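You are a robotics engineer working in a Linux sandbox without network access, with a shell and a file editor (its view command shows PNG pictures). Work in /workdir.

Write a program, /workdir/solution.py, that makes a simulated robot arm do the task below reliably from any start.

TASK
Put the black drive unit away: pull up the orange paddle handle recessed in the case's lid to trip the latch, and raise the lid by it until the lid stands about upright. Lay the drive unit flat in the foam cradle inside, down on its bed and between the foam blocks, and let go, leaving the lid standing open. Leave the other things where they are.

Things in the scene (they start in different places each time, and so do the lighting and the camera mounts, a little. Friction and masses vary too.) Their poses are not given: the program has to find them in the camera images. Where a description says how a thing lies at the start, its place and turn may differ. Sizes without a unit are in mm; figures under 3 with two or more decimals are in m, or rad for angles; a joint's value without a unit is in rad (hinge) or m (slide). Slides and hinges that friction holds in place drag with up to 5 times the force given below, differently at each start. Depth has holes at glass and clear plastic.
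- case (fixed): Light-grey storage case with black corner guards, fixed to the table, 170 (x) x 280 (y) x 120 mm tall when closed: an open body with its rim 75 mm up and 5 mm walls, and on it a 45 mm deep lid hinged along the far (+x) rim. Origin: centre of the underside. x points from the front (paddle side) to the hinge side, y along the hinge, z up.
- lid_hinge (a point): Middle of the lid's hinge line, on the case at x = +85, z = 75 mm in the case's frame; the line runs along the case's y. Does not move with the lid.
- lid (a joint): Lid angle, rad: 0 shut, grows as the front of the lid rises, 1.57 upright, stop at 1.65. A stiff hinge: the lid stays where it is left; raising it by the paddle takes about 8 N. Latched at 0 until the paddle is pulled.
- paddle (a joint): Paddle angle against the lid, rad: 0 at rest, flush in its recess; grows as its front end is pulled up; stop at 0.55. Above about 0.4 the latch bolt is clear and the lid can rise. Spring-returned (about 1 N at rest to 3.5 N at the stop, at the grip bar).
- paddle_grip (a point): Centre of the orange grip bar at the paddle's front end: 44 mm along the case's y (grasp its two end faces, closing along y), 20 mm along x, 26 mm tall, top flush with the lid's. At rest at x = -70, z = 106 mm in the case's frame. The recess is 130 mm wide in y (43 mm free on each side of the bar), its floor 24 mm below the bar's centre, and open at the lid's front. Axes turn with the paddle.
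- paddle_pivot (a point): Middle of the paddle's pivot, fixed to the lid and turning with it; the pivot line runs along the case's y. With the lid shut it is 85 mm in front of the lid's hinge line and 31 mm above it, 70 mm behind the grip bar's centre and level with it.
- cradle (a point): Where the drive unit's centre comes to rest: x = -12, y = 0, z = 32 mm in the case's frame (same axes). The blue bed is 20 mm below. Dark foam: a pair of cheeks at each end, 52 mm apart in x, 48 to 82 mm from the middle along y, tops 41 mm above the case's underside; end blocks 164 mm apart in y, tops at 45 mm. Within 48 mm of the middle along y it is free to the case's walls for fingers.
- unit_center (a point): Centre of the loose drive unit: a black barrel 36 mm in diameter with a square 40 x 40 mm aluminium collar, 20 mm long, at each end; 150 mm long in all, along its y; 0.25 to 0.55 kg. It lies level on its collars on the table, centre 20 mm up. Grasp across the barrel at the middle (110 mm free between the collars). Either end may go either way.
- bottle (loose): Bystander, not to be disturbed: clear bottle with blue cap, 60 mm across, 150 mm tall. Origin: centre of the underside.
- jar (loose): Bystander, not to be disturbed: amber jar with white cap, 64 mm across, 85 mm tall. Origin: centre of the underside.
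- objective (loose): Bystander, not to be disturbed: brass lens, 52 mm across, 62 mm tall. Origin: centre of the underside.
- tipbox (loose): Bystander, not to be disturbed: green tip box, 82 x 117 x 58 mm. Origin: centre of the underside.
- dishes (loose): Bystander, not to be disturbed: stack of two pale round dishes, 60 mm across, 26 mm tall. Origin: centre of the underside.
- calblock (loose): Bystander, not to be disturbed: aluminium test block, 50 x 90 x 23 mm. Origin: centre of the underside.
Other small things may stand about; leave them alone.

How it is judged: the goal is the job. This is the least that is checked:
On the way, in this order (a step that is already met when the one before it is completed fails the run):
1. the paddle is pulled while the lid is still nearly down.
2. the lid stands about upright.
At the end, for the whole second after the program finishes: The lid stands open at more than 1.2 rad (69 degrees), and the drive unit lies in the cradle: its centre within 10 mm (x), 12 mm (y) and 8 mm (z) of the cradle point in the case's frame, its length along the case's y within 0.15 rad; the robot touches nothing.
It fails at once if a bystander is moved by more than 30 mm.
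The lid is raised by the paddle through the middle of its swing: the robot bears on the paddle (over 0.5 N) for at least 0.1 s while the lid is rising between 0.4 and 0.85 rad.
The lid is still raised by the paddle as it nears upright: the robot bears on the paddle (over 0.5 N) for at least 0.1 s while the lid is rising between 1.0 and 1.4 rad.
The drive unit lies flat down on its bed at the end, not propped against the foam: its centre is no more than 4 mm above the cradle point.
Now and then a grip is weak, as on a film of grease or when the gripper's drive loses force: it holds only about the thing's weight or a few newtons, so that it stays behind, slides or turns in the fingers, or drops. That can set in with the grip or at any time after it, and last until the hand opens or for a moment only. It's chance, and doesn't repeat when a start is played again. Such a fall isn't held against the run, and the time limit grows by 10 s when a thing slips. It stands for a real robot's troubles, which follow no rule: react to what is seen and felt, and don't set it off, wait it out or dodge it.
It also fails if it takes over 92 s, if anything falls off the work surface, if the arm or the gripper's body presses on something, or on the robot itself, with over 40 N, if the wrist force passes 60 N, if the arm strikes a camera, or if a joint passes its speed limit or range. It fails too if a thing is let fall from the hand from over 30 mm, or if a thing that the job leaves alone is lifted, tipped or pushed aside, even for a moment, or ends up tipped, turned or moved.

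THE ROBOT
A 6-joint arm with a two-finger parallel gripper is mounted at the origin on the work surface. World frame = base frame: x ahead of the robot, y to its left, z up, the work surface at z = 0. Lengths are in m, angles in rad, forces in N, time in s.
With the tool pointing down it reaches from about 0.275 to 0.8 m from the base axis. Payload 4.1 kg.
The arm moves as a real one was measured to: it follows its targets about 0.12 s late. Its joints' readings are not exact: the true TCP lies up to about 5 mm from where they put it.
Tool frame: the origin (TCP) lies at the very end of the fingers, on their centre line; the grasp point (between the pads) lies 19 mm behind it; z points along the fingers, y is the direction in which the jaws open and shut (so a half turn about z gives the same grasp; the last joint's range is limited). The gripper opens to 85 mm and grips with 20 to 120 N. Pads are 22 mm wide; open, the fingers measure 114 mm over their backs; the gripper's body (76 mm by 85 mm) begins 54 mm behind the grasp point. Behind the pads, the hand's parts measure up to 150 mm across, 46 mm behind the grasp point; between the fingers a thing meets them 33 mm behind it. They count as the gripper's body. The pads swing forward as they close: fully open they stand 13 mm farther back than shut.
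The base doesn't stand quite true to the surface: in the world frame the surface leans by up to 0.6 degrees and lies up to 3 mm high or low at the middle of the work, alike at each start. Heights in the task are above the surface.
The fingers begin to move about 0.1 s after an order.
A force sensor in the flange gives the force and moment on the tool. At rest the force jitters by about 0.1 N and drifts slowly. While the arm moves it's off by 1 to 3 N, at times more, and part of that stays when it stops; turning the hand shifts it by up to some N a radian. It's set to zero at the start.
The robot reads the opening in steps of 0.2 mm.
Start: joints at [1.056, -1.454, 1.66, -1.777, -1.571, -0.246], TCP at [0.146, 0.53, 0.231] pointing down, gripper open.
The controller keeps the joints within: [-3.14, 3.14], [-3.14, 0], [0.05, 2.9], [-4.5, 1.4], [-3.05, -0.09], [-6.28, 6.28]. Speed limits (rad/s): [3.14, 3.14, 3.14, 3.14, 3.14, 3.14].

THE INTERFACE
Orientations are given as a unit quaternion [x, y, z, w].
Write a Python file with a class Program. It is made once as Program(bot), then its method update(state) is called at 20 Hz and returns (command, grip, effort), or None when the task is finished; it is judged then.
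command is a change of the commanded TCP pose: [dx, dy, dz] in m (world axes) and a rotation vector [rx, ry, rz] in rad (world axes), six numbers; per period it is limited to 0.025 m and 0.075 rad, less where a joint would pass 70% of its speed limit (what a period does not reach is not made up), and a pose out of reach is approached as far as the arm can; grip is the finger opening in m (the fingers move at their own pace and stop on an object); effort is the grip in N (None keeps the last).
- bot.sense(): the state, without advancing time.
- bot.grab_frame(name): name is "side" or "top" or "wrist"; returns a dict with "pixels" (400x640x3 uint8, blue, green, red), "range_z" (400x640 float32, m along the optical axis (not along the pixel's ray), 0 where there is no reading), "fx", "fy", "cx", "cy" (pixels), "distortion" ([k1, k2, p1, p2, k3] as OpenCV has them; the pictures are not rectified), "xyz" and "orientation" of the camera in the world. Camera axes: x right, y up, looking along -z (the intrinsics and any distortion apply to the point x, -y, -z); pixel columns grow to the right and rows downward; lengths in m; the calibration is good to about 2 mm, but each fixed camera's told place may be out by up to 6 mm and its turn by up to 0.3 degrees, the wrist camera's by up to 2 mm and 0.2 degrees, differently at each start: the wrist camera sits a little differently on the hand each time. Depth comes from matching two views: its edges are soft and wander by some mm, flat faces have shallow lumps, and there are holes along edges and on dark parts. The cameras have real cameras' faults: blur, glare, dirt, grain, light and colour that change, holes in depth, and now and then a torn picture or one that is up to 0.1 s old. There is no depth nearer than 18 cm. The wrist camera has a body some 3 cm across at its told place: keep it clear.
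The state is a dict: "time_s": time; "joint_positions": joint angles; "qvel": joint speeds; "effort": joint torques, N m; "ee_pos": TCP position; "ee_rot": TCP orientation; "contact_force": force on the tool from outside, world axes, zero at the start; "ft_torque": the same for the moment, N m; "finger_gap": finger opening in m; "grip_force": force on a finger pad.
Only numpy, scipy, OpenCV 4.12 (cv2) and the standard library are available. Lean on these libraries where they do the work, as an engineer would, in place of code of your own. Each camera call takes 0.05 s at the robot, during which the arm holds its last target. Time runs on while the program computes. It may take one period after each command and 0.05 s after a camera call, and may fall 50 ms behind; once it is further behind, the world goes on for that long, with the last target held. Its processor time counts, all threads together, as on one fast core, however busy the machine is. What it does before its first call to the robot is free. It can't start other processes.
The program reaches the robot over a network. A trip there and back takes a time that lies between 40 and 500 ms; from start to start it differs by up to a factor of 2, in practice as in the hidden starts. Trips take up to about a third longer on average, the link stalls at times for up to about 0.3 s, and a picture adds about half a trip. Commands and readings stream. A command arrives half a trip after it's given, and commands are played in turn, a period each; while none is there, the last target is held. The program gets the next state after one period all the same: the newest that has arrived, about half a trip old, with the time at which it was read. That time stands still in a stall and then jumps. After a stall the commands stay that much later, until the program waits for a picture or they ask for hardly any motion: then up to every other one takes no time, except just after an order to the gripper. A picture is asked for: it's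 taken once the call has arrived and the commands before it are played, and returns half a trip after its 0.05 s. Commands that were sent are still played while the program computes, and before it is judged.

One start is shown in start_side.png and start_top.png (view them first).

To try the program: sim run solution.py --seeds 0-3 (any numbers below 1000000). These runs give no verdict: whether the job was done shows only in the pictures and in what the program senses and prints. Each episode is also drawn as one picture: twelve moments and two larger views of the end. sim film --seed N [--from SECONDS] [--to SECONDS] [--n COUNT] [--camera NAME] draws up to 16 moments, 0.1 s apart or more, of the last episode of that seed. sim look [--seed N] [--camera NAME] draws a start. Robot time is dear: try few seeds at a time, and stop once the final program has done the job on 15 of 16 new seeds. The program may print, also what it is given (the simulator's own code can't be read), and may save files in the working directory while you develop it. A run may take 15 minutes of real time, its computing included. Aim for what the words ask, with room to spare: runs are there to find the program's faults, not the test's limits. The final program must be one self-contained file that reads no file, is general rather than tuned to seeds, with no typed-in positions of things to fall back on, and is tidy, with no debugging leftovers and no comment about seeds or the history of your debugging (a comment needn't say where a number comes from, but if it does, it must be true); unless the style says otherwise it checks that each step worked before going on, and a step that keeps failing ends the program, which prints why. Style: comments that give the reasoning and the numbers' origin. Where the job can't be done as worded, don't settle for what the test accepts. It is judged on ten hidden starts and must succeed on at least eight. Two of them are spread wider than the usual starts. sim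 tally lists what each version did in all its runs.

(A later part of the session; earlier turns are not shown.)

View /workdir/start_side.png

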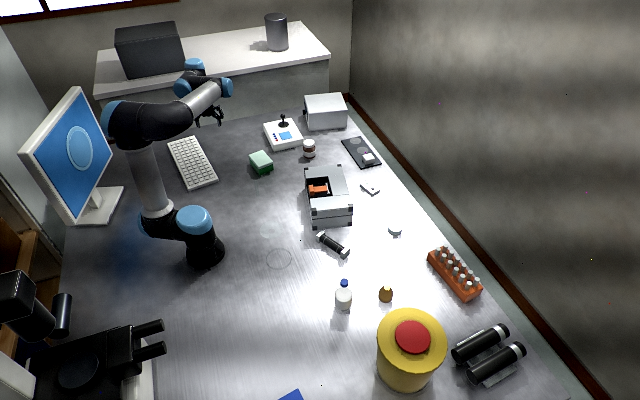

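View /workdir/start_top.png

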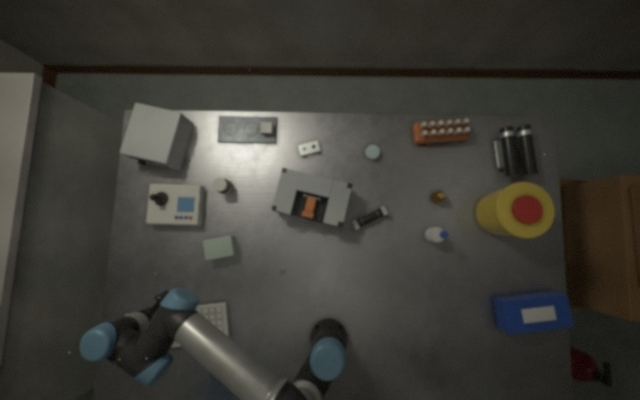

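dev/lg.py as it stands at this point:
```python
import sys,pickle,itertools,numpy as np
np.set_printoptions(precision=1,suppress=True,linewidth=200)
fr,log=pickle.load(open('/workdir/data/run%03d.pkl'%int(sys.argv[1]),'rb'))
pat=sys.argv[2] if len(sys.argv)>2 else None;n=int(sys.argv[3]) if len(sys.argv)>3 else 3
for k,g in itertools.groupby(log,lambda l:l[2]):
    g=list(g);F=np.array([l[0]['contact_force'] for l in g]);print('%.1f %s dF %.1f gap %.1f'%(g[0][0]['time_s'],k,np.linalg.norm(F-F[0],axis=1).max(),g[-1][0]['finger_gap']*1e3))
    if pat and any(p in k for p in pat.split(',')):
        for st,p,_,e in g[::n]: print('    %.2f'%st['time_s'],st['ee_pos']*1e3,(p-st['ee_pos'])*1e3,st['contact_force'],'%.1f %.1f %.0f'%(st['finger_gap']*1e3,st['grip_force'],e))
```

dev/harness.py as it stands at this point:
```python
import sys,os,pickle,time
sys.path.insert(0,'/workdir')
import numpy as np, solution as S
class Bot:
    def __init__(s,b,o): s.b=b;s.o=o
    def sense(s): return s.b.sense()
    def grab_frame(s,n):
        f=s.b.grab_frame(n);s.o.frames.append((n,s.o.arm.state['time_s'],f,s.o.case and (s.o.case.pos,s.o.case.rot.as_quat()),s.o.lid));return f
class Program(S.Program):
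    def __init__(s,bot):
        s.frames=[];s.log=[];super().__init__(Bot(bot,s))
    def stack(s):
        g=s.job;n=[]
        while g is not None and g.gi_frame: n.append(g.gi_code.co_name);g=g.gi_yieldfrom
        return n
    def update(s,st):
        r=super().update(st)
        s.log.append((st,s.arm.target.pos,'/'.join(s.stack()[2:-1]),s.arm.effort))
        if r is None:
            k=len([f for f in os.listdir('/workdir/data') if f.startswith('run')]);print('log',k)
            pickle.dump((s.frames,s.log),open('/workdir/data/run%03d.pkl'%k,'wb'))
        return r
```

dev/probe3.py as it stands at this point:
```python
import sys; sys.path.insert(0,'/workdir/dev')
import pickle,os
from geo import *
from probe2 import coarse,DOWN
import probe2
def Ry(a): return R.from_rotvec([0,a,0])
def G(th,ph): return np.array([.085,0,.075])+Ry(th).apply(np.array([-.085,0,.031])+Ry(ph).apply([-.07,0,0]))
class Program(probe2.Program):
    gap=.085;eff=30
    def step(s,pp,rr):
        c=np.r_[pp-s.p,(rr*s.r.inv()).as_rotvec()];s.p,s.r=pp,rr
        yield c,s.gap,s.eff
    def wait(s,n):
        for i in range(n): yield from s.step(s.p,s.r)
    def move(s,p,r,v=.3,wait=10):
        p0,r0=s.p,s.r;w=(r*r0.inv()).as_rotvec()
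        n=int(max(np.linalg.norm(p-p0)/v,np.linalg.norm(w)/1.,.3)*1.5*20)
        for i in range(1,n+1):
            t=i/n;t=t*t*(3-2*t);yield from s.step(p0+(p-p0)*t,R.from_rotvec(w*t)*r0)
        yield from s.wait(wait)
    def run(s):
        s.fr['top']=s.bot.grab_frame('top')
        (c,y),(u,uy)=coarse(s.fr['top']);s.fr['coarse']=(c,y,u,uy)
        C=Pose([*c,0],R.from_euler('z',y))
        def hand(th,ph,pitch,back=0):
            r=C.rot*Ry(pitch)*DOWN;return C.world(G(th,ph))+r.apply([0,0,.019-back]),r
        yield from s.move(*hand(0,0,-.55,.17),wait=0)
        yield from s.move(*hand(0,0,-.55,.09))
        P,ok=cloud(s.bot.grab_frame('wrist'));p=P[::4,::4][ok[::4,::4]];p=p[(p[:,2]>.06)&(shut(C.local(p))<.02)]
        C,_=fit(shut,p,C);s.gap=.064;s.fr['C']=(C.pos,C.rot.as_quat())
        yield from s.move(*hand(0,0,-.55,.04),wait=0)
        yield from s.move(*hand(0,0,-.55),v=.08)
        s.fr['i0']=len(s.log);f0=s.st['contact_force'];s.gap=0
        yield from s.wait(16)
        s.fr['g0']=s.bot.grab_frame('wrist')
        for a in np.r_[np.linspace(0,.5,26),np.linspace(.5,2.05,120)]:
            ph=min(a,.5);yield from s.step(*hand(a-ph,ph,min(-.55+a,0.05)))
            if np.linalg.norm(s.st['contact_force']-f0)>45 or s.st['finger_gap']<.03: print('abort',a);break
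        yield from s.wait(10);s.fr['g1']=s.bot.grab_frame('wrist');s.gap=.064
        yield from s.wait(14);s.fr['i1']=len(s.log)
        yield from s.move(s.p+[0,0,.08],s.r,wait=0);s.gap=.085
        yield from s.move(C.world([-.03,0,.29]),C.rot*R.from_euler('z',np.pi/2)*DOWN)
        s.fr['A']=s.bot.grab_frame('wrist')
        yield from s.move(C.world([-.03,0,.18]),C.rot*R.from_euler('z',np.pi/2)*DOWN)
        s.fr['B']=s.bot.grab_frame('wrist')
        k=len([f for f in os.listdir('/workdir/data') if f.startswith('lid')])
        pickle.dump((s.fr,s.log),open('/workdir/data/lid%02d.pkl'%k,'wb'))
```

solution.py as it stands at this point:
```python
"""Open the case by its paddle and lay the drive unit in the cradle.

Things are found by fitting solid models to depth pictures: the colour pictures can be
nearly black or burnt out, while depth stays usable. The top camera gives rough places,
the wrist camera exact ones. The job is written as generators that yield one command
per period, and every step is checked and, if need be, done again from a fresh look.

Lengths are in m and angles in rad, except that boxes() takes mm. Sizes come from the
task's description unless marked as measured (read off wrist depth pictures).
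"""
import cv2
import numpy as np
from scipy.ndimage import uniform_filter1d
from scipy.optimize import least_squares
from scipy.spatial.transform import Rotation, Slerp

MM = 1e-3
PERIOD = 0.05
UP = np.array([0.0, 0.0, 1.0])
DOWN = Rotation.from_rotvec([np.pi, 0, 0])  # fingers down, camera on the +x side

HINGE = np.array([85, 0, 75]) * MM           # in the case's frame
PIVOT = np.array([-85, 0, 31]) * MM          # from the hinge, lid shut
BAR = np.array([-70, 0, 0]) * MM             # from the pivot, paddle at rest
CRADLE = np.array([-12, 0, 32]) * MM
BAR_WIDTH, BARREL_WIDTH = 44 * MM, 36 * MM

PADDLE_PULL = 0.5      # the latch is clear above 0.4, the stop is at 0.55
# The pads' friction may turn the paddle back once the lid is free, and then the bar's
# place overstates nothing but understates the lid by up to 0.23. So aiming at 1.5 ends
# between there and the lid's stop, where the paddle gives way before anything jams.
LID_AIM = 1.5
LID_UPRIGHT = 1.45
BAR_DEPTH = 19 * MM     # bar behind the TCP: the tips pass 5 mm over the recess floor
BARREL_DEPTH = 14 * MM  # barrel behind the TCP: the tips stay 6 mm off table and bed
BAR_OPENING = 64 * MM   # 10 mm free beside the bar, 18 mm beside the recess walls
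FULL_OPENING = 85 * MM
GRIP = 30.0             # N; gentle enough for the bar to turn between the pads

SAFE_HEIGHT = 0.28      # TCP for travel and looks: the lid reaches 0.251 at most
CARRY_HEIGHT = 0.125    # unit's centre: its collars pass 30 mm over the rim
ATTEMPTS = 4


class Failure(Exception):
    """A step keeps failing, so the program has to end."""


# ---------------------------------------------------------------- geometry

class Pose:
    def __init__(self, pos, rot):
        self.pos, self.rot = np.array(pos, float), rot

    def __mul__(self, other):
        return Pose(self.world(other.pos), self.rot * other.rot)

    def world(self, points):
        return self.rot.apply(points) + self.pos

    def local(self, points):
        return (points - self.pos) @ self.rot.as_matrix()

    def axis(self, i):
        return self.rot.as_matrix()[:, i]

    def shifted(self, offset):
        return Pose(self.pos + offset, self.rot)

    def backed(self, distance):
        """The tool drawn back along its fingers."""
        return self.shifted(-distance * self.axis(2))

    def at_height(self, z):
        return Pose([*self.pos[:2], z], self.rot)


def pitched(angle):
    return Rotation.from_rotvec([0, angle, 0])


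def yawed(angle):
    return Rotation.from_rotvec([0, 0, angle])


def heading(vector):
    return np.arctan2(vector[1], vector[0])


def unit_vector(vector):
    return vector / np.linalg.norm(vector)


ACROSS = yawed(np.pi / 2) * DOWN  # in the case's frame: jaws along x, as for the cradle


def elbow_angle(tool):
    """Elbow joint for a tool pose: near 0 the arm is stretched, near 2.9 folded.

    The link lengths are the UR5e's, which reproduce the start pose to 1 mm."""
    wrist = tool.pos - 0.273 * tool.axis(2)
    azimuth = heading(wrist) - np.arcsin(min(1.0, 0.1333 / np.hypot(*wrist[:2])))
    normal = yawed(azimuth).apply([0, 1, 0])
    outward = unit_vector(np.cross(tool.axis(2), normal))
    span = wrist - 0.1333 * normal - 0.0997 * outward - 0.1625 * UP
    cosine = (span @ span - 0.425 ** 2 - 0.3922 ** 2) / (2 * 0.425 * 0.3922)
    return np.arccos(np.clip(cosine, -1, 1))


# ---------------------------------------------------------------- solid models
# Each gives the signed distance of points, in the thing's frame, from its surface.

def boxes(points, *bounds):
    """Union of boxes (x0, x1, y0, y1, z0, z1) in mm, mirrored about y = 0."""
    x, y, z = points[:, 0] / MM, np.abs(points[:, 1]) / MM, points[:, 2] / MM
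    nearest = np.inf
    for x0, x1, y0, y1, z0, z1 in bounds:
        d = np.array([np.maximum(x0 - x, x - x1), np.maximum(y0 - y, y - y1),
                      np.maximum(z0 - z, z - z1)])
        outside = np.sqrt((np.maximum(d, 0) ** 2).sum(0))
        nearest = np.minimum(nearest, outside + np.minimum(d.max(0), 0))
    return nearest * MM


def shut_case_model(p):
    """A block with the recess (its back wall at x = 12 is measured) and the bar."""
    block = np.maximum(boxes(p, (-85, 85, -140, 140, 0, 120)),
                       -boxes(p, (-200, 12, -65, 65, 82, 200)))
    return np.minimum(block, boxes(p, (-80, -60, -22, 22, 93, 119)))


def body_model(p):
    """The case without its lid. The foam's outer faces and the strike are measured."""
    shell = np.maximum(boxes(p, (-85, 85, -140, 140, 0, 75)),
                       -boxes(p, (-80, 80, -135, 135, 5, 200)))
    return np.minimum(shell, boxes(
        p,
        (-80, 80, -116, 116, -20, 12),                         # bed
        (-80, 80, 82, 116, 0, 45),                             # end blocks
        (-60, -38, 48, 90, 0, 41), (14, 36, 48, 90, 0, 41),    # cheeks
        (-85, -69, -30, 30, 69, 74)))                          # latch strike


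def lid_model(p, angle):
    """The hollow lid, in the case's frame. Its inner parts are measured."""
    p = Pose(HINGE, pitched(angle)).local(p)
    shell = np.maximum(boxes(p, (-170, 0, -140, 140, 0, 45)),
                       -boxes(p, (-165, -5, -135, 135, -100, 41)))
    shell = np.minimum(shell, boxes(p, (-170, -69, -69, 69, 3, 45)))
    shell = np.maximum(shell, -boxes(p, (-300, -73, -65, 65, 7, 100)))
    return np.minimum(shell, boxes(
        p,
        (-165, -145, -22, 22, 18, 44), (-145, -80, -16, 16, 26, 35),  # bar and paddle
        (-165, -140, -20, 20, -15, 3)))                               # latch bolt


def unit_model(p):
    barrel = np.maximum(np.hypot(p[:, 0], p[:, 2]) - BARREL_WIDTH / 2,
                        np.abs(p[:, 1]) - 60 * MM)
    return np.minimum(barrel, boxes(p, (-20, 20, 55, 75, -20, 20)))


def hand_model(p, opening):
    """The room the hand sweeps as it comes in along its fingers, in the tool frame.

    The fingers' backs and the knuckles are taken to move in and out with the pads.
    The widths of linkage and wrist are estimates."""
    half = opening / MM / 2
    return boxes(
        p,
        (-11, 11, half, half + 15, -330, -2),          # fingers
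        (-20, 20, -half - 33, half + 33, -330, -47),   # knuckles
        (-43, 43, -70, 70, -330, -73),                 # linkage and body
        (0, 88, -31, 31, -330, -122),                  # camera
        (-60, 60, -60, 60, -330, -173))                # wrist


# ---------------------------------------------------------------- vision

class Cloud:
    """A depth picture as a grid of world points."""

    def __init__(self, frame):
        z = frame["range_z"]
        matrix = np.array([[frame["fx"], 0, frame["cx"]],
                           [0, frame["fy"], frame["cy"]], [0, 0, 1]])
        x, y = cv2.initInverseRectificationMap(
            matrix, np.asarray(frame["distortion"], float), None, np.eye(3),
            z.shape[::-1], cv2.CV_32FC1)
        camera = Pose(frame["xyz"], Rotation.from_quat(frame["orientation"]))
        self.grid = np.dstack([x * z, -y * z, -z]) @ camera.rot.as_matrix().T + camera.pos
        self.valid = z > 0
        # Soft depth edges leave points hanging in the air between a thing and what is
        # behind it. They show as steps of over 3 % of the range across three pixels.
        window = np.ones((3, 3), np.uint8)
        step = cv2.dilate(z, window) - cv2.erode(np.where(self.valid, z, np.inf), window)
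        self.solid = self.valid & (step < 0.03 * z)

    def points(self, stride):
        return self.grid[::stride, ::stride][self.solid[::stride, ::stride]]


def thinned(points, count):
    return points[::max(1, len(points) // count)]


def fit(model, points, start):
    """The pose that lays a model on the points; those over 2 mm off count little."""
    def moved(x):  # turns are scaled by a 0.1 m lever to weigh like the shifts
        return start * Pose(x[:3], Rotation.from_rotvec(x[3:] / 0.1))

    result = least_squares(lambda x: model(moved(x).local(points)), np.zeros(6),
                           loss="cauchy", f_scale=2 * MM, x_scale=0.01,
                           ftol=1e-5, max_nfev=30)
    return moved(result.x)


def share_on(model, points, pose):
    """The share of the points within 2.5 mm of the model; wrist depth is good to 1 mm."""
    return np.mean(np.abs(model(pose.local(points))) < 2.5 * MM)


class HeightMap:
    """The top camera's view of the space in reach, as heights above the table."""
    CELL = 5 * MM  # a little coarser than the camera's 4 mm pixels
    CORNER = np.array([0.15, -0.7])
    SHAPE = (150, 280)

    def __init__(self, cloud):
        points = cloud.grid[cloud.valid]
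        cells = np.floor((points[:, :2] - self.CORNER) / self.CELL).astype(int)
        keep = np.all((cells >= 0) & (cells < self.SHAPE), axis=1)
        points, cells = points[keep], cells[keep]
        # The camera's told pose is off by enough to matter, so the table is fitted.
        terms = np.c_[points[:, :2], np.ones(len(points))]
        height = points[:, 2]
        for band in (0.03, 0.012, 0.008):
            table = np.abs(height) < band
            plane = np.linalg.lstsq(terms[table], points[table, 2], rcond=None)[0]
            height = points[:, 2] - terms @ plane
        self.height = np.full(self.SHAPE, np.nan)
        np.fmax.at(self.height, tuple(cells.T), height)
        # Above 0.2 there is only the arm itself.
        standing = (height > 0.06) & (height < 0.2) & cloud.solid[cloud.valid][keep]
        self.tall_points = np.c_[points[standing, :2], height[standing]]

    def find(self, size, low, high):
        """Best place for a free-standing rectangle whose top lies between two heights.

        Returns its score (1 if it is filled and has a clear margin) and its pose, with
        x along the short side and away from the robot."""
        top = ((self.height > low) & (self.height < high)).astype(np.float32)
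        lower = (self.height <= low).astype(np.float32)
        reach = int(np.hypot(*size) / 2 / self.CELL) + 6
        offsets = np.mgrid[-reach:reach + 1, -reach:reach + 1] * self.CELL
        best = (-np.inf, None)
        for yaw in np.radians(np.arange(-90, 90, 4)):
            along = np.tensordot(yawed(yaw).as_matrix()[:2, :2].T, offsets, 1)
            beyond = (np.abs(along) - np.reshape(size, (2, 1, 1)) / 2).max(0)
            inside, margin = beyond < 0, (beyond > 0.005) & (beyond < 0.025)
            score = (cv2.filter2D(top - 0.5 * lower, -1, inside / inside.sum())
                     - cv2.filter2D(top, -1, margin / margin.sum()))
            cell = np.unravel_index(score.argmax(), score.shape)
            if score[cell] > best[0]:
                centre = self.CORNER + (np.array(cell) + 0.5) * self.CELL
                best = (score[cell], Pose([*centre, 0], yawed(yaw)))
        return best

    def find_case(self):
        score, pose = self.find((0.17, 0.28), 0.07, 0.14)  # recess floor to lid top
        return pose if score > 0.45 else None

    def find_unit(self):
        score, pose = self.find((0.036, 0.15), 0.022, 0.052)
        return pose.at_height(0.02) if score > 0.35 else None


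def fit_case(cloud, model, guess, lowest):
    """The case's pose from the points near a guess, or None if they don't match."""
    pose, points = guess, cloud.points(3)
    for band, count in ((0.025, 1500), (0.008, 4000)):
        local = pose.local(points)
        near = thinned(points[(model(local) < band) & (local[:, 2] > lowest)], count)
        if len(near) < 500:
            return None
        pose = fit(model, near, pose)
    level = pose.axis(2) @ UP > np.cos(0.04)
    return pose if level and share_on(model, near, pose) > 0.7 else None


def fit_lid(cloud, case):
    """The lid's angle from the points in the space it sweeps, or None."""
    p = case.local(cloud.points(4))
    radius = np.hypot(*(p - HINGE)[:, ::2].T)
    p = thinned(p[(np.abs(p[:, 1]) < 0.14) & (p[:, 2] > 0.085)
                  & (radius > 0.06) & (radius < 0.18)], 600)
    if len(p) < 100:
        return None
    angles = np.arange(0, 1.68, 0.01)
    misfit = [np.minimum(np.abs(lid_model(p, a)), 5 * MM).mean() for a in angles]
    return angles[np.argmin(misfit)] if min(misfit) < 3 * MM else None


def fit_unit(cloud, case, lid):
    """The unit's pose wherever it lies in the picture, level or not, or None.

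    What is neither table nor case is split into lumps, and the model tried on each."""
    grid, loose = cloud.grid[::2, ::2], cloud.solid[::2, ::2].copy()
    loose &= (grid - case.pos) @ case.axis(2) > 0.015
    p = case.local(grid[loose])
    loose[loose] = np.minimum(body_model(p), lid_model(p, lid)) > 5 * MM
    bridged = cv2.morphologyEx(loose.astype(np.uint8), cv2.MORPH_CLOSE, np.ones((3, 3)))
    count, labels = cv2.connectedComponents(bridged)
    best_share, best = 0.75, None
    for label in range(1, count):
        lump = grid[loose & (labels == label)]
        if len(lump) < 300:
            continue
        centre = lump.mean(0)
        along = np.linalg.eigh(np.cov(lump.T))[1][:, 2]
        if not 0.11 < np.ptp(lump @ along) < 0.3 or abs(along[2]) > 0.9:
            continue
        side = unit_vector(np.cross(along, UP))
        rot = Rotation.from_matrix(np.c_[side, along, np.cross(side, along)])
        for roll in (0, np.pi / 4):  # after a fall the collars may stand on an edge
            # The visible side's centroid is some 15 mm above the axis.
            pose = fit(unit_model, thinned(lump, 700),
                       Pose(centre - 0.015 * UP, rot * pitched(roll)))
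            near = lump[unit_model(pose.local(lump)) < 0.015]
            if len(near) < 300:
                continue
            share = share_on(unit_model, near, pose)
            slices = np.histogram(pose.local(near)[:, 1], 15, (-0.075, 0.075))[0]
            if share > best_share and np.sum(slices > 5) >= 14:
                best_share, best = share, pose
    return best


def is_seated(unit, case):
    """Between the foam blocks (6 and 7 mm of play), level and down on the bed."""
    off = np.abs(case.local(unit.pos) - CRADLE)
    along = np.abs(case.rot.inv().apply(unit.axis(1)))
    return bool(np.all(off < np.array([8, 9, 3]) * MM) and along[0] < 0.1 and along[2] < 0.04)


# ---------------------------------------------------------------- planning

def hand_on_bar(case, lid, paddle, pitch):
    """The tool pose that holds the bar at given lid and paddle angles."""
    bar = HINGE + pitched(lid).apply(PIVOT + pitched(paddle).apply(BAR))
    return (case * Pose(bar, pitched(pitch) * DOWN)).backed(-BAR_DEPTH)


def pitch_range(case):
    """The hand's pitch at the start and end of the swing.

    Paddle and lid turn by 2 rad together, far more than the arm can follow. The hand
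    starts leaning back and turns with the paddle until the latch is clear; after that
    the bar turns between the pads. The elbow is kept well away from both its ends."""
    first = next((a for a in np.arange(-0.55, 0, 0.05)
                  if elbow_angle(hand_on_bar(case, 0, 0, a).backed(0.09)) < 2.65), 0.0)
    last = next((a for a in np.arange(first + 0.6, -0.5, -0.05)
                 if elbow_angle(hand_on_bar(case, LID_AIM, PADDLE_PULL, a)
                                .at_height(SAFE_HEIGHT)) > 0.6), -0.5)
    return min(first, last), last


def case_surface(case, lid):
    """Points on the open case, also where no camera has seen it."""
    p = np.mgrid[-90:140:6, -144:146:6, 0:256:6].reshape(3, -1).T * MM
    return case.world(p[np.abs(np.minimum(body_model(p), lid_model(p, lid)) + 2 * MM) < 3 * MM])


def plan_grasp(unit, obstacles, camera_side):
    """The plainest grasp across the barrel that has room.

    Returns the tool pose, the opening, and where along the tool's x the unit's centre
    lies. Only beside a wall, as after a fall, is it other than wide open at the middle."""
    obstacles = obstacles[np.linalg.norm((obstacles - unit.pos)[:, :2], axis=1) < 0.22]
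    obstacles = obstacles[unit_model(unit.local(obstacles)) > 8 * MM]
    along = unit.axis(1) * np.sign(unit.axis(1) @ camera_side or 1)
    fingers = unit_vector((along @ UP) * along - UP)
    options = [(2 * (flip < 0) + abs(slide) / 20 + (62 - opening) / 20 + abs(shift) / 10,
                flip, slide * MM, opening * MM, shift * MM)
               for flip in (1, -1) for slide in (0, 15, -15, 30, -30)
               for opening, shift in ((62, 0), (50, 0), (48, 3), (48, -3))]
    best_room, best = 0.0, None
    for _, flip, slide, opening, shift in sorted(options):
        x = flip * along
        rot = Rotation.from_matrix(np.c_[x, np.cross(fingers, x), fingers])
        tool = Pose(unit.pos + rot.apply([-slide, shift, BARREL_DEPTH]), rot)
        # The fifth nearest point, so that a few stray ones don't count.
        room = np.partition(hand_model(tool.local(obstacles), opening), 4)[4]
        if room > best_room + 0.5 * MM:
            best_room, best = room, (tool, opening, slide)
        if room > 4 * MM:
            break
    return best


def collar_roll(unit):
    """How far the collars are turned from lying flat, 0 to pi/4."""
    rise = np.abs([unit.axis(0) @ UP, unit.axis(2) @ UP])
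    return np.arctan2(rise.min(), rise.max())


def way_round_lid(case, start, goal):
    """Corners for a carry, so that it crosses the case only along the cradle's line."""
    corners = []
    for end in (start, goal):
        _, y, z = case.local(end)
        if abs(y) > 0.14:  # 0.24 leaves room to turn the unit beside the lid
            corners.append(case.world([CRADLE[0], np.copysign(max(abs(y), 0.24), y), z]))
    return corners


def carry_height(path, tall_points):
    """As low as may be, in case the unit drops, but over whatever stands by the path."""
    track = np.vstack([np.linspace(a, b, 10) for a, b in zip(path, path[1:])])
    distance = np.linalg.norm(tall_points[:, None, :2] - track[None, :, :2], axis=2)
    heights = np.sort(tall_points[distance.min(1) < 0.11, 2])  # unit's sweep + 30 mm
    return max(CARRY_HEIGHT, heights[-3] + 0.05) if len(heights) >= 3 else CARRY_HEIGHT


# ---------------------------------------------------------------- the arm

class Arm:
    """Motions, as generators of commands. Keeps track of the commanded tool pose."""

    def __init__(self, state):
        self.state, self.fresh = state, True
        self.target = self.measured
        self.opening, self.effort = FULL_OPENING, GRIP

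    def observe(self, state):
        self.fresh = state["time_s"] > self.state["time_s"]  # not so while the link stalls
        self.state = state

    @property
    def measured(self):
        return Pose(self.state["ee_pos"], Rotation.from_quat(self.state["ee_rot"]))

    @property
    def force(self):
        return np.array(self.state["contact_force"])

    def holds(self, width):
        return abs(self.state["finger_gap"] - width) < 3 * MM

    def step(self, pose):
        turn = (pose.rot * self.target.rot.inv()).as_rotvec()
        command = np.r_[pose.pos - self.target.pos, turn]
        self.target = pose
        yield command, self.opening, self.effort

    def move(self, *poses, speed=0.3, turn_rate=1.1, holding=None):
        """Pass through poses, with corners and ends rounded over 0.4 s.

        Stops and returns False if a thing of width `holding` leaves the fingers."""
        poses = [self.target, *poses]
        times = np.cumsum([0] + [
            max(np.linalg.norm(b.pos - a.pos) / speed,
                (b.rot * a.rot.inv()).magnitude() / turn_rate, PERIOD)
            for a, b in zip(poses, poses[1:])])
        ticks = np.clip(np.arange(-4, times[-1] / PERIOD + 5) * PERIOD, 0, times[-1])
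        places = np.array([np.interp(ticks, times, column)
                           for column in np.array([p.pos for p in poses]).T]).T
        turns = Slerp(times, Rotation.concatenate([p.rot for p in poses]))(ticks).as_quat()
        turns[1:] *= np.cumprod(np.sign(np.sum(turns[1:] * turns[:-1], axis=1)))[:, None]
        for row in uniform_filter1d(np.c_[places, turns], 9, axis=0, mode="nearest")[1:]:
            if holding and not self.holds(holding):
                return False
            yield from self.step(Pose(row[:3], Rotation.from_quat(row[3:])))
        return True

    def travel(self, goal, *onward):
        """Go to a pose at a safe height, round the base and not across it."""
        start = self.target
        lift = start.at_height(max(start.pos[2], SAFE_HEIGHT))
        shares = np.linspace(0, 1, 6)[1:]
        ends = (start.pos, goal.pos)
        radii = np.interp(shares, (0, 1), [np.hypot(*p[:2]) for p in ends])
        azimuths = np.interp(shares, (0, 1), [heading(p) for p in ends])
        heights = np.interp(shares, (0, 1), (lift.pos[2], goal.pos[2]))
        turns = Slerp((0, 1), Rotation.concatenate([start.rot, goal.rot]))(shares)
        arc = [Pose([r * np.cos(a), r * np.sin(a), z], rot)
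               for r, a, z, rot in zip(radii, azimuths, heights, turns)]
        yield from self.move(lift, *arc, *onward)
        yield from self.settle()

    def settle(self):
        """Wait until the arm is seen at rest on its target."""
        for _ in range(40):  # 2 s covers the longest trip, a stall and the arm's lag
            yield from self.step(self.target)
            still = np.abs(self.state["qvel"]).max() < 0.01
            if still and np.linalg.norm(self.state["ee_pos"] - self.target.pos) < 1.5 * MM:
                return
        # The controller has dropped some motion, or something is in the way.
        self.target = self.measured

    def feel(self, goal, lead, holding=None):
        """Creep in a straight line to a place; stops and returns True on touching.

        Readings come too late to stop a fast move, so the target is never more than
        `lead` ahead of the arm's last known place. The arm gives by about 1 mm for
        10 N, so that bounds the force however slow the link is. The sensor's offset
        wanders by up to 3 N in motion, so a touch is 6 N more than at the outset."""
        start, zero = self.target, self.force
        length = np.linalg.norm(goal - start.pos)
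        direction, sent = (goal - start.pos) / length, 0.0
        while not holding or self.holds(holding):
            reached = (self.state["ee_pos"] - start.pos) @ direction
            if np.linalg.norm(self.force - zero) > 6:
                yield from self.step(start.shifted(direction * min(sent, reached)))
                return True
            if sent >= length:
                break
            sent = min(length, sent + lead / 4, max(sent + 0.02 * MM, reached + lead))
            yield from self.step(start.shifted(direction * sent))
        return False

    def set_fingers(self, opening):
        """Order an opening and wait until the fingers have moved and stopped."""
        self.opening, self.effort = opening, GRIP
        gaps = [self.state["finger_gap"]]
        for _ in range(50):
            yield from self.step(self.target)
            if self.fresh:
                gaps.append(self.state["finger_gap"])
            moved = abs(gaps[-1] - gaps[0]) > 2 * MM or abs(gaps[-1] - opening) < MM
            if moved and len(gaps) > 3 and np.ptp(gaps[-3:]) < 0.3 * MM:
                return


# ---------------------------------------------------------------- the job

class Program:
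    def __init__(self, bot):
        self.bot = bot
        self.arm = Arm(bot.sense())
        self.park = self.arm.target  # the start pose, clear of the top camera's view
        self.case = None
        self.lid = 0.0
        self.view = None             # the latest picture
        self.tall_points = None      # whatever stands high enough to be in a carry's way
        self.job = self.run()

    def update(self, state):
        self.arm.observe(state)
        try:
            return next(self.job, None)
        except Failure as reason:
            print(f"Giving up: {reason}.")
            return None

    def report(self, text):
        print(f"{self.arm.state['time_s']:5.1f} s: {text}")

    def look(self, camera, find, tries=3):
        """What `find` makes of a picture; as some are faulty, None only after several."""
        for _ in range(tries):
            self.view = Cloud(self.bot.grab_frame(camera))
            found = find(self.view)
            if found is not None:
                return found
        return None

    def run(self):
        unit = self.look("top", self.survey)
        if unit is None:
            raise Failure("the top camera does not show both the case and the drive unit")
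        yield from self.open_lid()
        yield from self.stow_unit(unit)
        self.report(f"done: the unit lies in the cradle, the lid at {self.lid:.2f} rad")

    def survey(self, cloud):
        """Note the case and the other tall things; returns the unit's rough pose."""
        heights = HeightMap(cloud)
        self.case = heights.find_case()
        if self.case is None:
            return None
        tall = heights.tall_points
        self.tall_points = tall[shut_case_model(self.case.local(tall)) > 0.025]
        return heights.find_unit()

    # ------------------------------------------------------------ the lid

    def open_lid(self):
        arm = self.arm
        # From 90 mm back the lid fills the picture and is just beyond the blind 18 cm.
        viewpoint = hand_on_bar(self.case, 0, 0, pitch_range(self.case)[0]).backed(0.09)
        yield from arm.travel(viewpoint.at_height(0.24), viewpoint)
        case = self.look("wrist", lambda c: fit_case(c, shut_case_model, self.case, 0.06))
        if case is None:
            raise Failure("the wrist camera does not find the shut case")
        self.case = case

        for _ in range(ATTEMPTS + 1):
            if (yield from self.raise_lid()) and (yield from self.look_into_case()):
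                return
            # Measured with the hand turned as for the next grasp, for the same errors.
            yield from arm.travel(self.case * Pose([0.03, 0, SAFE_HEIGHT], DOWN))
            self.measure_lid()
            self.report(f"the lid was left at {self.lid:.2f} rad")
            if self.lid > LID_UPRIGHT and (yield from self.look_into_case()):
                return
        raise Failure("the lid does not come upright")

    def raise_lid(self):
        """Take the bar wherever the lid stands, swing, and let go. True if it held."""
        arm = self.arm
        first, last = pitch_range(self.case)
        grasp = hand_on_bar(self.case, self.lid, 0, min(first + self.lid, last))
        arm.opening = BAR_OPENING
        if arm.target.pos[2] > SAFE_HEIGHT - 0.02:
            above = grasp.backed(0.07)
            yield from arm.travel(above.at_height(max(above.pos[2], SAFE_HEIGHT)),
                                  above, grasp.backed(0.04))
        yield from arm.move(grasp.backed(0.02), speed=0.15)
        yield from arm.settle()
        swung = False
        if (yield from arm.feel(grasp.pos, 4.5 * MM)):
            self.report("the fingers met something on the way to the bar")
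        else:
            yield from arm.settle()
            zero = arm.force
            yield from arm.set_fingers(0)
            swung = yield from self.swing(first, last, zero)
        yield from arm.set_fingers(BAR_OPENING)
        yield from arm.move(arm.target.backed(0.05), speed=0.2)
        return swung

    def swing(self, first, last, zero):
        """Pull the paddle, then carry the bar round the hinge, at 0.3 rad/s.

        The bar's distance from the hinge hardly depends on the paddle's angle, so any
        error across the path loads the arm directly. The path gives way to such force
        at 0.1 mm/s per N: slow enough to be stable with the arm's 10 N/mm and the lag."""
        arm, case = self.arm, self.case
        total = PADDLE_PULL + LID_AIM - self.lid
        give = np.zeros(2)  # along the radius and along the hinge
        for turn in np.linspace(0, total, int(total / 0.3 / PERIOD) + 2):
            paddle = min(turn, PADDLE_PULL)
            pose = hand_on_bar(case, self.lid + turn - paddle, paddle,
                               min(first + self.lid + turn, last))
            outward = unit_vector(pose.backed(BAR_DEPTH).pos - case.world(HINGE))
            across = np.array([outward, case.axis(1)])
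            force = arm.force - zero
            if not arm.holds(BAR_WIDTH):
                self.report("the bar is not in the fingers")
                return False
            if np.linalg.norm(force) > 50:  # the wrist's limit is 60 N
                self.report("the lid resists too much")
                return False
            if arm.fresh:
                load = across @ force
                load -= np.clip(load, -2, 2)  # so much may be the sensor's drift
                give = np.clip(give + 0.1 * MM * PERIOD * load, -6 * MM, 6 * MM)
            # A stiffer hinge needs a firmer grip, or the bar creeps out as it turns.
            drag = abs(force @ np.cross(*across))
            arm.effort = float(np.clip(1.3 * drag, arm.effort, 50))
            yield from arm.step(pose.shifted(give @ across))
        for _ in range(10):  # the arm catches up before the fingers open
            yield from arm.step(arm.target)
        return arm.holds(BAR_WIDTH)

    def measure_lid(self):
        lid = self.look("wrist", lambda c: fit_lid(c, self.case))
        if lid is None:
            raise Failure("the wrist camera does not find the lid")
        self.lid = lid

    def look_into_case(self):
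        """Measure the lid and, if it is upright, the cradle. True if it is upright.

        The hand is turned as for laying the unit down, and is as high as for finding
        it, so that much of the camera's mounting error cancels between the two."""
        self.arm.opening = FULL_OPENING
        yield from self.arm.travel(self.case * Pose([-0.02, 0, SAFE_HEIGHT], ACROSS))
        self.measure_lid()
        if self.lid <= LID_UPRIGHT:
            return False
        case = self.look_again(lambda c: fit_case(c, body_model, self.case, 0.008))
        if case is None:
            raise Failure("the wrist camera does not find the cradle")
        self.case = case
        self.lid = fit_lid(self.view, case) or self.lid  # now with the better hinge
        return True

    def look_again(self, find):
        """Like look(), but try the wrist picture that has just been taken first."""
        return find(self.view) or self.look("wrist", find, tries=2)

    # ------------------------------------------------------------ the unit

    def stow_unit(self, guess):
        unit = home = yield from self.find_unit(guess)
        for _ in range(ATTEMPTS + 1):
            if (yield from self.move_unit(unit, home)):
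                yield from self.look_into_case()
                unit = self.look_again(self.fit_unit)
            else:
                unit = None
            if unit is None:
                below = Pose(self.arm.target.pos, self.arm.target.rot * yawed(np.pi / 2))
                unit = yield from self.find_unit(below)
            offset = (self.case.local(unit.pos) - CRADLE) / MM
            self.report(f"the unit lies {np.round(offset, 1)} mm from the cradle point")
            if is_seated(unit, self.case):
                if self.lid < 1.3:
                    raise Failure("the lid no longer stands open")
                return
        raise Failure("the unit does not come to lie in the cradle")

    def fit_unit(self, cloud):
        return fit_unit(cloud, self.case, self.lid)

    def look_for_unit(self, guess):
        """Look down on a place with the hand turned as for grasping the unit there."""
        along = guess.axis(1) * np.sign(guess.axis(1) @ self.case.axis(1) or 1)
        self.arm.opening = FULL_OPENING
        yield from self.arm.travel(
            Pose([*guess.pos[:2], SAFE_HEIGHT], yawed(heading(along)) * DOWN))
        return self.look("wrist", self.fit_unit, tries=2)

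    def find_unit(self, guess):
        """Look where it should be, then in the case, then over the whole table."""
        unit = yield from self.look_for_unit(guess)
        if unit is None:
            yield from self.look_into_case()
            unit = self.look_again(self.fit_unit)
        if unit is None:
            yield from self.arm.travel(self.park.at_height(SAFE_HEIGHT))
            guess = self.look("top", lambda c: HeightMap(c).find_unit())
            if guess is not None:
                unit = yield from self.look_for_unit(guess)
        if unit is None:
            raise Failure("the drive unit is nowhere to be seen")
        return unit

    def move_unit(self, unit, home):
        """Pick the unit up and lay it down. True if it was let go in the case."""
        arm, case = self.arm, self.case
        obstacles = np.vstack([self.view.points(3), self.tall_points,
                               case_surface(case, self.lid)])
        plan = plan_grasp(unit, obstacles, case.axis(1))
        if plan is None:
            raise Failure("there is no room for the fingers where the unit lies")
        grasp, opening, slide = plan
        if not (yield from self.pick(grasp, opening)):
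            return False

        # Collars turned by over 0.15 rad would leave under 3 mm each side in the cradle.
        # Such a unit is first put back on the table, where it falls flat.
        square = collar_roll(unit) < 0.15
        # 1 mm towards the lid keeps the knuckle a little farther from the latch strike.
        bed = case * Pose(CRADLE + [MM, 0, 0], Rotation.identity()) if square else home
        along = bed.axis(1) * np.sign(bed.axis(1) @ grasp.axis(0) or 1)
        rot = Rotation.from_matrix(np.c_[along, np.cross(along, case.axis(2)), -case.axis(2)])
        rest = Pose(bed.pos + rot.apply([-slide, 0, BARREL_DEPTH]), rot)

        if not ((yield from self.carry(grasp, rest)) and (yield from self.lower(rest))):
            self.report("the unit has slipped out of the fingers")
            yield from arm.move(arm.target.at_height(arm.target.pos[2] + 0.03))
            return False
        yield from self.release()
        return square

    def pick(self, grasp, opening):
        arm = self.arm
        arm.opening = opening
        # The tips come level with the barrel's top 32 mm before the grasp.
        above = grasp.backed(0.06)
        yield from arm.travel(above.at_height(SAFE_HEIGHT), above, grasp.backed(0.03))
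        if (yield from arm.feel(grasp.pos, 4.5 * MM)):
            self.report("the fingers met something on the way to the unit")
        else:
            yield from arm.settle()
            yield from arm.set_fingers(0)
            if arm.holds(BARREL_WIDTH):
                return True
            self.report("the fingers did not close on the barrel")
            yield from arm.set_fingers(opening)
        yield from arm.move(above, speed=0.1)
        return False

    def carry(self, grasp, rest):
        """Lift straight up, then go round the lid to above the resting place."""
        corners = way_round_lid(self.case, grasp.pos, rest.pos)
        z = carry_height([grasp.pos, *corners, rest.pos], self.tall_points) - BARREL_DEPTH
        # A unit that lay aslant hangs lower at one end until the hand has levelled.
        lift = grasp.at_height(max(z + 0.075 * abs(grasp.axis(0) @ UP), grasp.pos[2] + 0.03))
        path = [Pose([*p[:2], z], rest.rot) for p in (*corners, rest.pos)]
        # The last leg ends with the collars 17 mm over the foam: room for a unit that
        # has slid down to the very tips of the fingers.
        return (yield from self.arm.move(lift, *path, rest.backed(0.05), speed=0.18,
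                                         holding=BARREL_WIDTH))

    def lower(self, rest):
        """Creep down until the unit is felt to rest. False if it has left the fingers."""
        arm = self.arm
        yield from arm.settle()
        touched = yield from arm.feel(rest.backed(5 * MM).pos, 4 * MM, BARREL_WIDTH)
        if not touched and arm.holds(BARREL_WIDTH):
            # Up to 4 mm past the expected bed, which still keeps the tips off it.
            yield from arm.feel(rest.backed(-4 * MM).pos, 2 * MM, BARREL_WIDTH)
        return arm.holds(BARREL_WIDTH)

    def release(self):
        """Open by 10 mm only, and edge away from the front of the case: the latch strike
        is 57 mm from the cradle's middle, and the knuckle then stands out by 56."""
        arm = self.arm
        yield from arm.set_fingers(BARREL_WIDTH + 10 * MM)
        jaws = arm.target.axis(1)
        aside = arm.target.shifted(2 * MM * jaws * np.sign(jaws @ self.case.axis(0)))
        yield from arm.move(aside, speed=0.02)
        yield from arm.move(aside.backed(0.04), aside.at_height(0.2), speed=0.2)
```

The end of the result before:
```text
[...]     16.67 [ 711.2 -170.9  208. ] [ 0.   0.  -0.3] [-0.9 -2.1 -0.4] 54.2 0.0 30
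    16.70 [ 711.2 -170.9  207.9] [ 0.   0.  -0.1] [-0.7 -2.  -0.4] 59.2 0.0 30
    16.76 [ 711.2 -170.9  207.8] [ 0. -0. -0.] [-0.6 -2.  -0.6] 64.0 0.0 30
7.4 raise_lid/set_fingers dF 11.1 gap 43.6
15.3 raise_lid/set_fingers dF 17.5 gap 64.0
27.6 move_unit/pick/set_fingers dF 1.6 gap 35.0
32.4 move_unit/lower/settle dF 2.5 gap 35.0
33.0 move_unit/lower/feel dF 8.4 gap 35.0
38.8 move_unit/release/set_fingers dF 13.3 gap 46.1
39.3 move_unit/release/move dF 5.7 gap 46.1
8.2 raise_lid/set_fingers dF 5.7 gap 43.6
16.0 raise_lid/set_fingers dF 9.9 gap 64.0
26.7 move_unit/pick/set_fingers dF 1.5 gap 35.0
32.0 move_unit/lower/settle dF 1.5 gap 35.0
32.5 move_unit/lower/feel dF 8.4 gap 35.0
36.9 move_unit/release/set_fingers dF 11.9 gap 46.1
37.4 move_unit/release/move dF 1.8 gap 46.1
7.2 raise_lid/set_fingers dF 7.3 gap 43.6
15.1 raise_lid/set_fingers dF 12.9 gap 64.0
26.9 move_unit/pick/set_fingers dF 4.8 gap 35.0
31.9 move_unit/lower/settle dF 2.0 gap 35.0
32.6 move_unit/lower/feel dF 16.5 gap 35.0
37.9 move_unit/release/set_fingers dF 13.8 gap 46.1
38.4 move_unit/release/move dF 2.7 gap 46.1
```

```bash
cd /workdir; python3 dev/lg.py 1 release 2 | grep -A22 "release/set"; python3 dev/lg.py 3 lower/feel 2 | grep -B14 "release/set"
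python3 - <<'E'
s=open('solution.py').read()
def rep(a,b):
    global s
    assert a in s,a
    s=s.replace(a,b)
rep("def feel(self, goal, lead, holding=None):","def feel(self, goal, lead=3 * MM, holding=None):")
rep("""The arm gives by about 1 mm for
        10 N, so that bounds the force however slow the link is. The sensor's offset
        wanders by up to 3 N in motion, so a touch is 6 N more than at the outset.""","""The arm was measured to give 1 mm
        for 10 to 13 N, so that bounds the force however slow the link is. The sensor's
        offset wanders by some 3 N in motion, so a touch is 6 N more than at the outset.""")
rep("arm.feel(grasp.pos, 4.5 * MM)","arm.feel(grasp.pos)")
rep("grasp.backed(0.02), speed=0.15","grasp.backed(0.015), speed=0.15")
rep("""        # The tips come level with the barrel's top 32 mm before the grasp.
        above = grasp.backed(0.06)
        yield from arm.travel(above.at_height(SAFE_HEIGHT), above, grasp.backed(0.03))
""","""        # Wide open, the fingers can only meet what lies beneath. In a tight place they
        # feel their way from the barrel's top, which they reach 32 mm before the grasp.
        creep = 0.012 if opening >= BARREL_OPENING else 0.032
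        above = grasp.backed(0.07)
        yield from arm.travel(above.at_height(SAFE_HEIGHT), above, grasp.backed(creep))
""")
rep("FULL_OPENING = 85","BARREL_OPENING = 62 * MM  # 13 mm free on each side\nFULL_OPENING = 85")
rep("""    options = [(2 * (flip < 0) + abs(slide) / 20 + (62 - opening) / 20 + abs(shift) / 10,
                flip, slide * MM, opening * MM, shift * MM)
               for flip in (1, -1) for slide in (0, 15, -15, 30, -30)
               for opening, shift in ((62, 0), (50, 0), (48, 3), (48, -3))]
    best_room, best = 0.0, None
    for _, flip, slide, opening, shift in sorted(options):
""","""    options = itertools.product(
        (1, -1),                                     # either way round
        (0, 0.015, -0.015, 0.03, -0.03),             # off the middle, short of the collars
        ((BARREL_OPENING, 0), (0.05, 0), (0.048, 0.003), (0.048, -0.003)))
    best_room, best = 0.0, None
    for flip, slide, (opening, shift) in options:
""")
rep("import cv2\n","import itertools\n\nimport cv2\n")
rep("""        # 1 mm towards the lid keeps the knuckle a little farther from the latch strike.
        bed = case * Pose(CRADLE + [MM, 0, 0], Rotation.identity()) if square else home
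""","""        bed = Pose(case.world(CRADLE), case.rot) if square else home
""")
rep("""        # The last leg ends with the collars 17 mm over the foam: room for a unit that
        # has slid down to the very tips of the fingers.
        return (yield from self.arm.move(lift, *path, rest.backed(0.05), speed=0.18,""","""        # The last leg ends with the collars 13 mm over the cheeks: room for a unit that
        # has slid down to the very tips of the fingers.
        return (yield from self.arm.move(lift, *path, rest.backed(0.042), speed=0.18,""")
rep("arm.feel(rest.backed(5 * MM).pos, 4 * MM, BARREL_WIDTH)","arm.feel(rest.backed(3 * MM).pos, holding=BARREL_WIDTH)")
rep("Open by 10 mm only","Open by 8 mm only");rep("stands out by 56","stands out by 55");rep("BARREL_WIDTH + 10 * MM","BARREL_WIDTH + 8 * MM")
open('solution.py','w').write(s)
E
cat > dev/fault.py <<'E'
import sys; sys.path.insert(0,'/workdir/dev')
import harness, numpy as np
class Base(harness.Program):
    plan=[]   # (phase, ticks into it): fingers are forced open until the program reacts
    def __init__(s,bot): super().__init__(bot); s.todo=list(s.plan); s.n=0; s.on=False
    def update(s,st):
        r=super().update(st)
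        if r is None or not s.todo: return r
        ph,k=s.todo[0]
        if ph in s.stack():
            s.n+=1
            if (k(s) if callable(k) else s.n>=k) and not s.on: s.on=True; print('FAULT',ph,st['time_s'],(s.case.local(s.arm.target.pos)*1e3).round())
            if s.on: return r[0],.06,r[2]
        elif s.on: s.todo.pop(0); s.on=False; s.n=0
        return r
def near(y): return lambda s: abs(s.case.local(s.arm.target.pos)[1])<y
E
mk(){ printf "import sys; sys.path.insert(0,'/workdir/dev')\nfrom fault import *\nclass Program(Base):\n    plan=$2\n" > dev/f$1.py; }
mk 1 "[('swing',15),('carry',8)]"; mk 2 "[('swing',50),('carry',near(.14))]"; mk 3 "[('swing',85),('carry',near(.05))]"; mk 4 "[('swing',110),('carry',near(.095))]"
for i in 1 2 3 4; do sim run dev/f$i.py --seeds $((i+3)); done
```

```text
38.8 move_unit/release/set_fingers dF 13.3 gap 46.1
    38.77 [486.7 241.9  16.6] [-0.1 -0.   0.1] [-2.9 -1.2 10.3] 35.0 31.5 30
    38.88 [487.1 242.   16.5] [-0.5 -0.1  0.2] [-4.6 -2.1 17.9] 35.0 32.2 30
    38.96 [487.3 242.1  16.4] [-0.7 -0.2  0.3] [-5.1 -1.5 23.4] 35.0 32.7 30
    39.08 [487.2 242.1  16.8] [-0.6 -0.2 -0.1] [1.2 1.4 2.6] 35.0 30.8 30
    39.17 [486.6 241.9  16.7] [-0.1 -0.   0. ] [-0.5  1.5 -0.2] 43.4 0.0 30
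    39.28 [486.6 241.9  16.7] [-0. -0.  0.] [-0.6  1.  -0.1] 46.1 0.0 30
39.3 move_unit/release/move dF 5.7 gap 46.1
    39.33 [486.6 241.9  16.7] [ 0.1 -0.  -0. ] [-0.3  1.1 -0.4] 46.1 0.0 30
    39.39 [486.6 241.9  16.7] [ 0.5 -0.2 -0. ] [-0.3  1.4 -0.3] 46.1 0.0 30
    39.52 [486.6 241.9  16.7] [ 1.  -0.3  0. ] [-0.4  1.1 -0.1] 46.1 0.0 30
    39.62 [486.6 241.9  16.7] [ 1.4 -0.4  0. ] [-0.1  1.2 -0.2] 46.1 0.0 30
    39.70 [486.7 241.9  16.7] [ 1.7 -0.5  0. ] [-0.2  0.9  0. ] 46.1 0.0 30
    39.83 [487.2 241.7  16.7] [ 1.3 -0.4  1.1] [-0.   0.9  0. ] 46.1 0.0 30
    39.93 [487.6 241.6  16.7] [ 0.8 -0.2  6.7] [-0.1  1.2  0.4] 46.1 0.0 30
    40.02 [488.  241.5  16.7] [ 0.4 -0.1 16.7] [-0.3  1.  -0.7] 46.1 0.0 30
    40.12 [488.3 241.4  16.8] [ 0.1  0.  31. ] [-0.7  0.9 -1. ] 46.1 0.0 30
    40.23 [488.3 241.3  19.1] [ 0.1  0.1 47.6] [-0.6  0.  -1.1] 46.1 0.0 30
    40.33 [488.3 241.3  25.3] [ 0.1  0.1 61.4] [ 0.2  0.4 -2. ] 46.1 0.0 30
    40.42 [488.3 241.4  34.8] [ 0.1  0.  71.9] [-0.5  0.7 -0.9] 46.1 0.0 30
    40.52 [488.4 241.4  50.9] [ 0.1 -0.  75.8] [ 0.5  0.1 -0.7] 46.1 0.0 30
    40.62 [488.5 241.5  67.9] [-0.1 -0.1 78.8] [-0.   0.1 -0.9] 46.1 0.0 30
    40.68 [488.6 241.5  81.1] [-0.1 -0.1 84.9] [ 0.6 -1.3 -0.8] 46.1 0.0 30
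    36.44 [494.  194.9  25.8] [ 0.3  0.  -3.5] [-1.3 -0.6 -3.9] 35.0 30.3 30
    36.56 [494.  194.9  24.5] [ 0.3  0.  -2.2] [-0.5 -0.3 -4.6] 35.0 30.3 30
    36.67 [494.  194.8  23.4] [ 0.3  0.  -2. ] [ 0.  -1.2 -3.7] 35.0 30.3 30
    36.77 [494.  194.8  22.5] [ 0.3  0.  -2. ] [ 0.1 -0.3 -4.3] 35.0 30.3 30
    36.86 [494.  194.8  22.1] [ 0.3  0.  -2. ] [ 0.3 -0.5 -4.2] 35.0 30.3 30
    36.94 [494.1 194.8  21.8] [ 0.3  0.  -2. ] [ 0.7 -0.7 -3.9] 35.0 30.3 30
    37.07 [494.1 194.8  20.9] [ 0.3  0.  -2. ] [ 0.5 -0.1 -4.1] 35.0 30.3 30
    37.16 [494.1 194.8  20.2] [ 0.3  0.  -2. ] [ 0.5 -0.3 -4.3] 35.0 30.3 30
    37.25 [494.1 194.8  19.8] [ 0.3  0.  -2. ] [ 0.6  0.2 -4.1] 35.0 30.3 30
    37.37 [494.1 194.8  19.3] [ 0.3  0.  -2. ] [ 0.6  0.3 -3.6] 35.0 30.3 30
    37.47 [494.1 194.8  18.5] [ 0.3  0.  -2. ] [ 0.2  0.5 -4.3] 35.0 30.3 30
    37.57 [494.1 194.8  17.9] [ 0.3  0.  -2. ] [ 0.  -0.3 -3.5] 35.0 30.3 30
    37.59 [494.1 194.8  17.7] [ 0.3  0.  -2. ] [ 0.3 -0.5 -3.4] 35.0 30.3 30
    37.59 [494.1 194.8  17.7] [ 0.3  0.  -2.1] [ 0.3 -0.5 -3.4] 35.0 30.3 30
37.9 move_unit/release/set_fingers dF 13.8 gap 46.1
seed 4: ran (60.31 s, 0.87 s of it while the program computed)
  peaks (forces smoothed over 0.04 s; joint_speed as a share of its limit): {'wrist_N': 25.98, 'joint_speed': 0.45}
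  printed:
    FAULT swing 8.8583 [-62.   0. 103.]
      9.2 s: the bar is not in the fingers
     11.7 s: the lid was left at 0.00 rad
    FAULT carry 36.7833 [ 188. -339.   41.]
     37.1 s: the unit has slipped out of the fingers
     39.2 s: the unit lies [ 200.  -339.3  -13.2] mm from the cradle point
     58.5 s: the unit lies [ 1.4  1.2 -0.4] mm from the cradle point
     58.5 s: done: the unit lies in the cradle, the lid at 1.66 rad
    log 4
seed 4 drawn, picture: /workdir/pics/film_21_4.png
1 run
seed 5: ran (58.33 s, 0.84 s of it while the program computed)
  peaks (forces smoothed over 0.04 s; joint_speed as a share of its limit): {'wrist_N': 25.42, 'joint_speed': 0.4}
  printed:
    FAULT swing 10.925 [-44.   1. 152.]
     11.3 s: the bar is not in the fingers
     13.4 s: the lid was left at 0.17 rad
    FAULT carry 39.7833 [-11. 138. 149.]
     40.2 s: the unit has slipped out of the fingers
     42.1 s: the unit lies [ 2.  82.1 33.2] mm from the cradle point
     56.6 s: the unit lies [ 1.4  0.9 -0.6] mm from the cradle point
     56.6 s: done: the unit lies in the cradle, the lid at 1.54 rad
    log 5
seed 5 drawn, picture: /workdir/pics/film_22_5.png
1 run
seed 6: ran (42.67 s, 0.72 s of it while the program computed)
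  peaks (forces smoothed over 0.04 s; joint_speed as a share of its limit): {'wrist_N': 24.26, 'joint_speed': 0.33}
  printed:
    FAULT swing 11.95 [ 22.   1. 203.]
     12.4 s: the bar is not in the fingers
     14.5 s: the lid was left at 0.68 rad
    FAULT carry 38.3583 [-11. -44. 146.]
     38.9 s: the unit has slipped out of the fingers
     40.9 s: the unit lies [ -0.5 -13.5  16.5] mm from the cradle point
    Giving up: there is no room for the fingers where the unit lies.
    log 6
seed 6 drawn, picture: /workdir/pics/film_23_6.png
1 run
seed 7: ran (63.73 s, 0.92 s of it while the program computed)
  peaks (forces smoothed over 0.04 s; joint_speed as a share of its limit): {'wrist_N': 18.77, 'joint_speed': 0.45}
  printed:
    FAULT swing 14.4167 [ 79.  -0. 216.]
     15.0 s: the bar is not in the fingers
     17.2 s: the lid was left at 1.05 rad
    FAULT carry 44.1833 [-11.  92. 151.]
     44.7 s: the unit has slipped out of the fingers
     46.6 s: the unit lies [-5.6 51.2 20.9] mm from the cradle point
     61.9 s: the unit lies [ 0.2 -0.3 -0.5] mm from the cradle point
     61.9 s: done: the unit lies in the cradle, the lid at 1.65 rad
    log 7
seed 7 drawn, picture: /workdir/pics/film_24_7.png
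1 run
```

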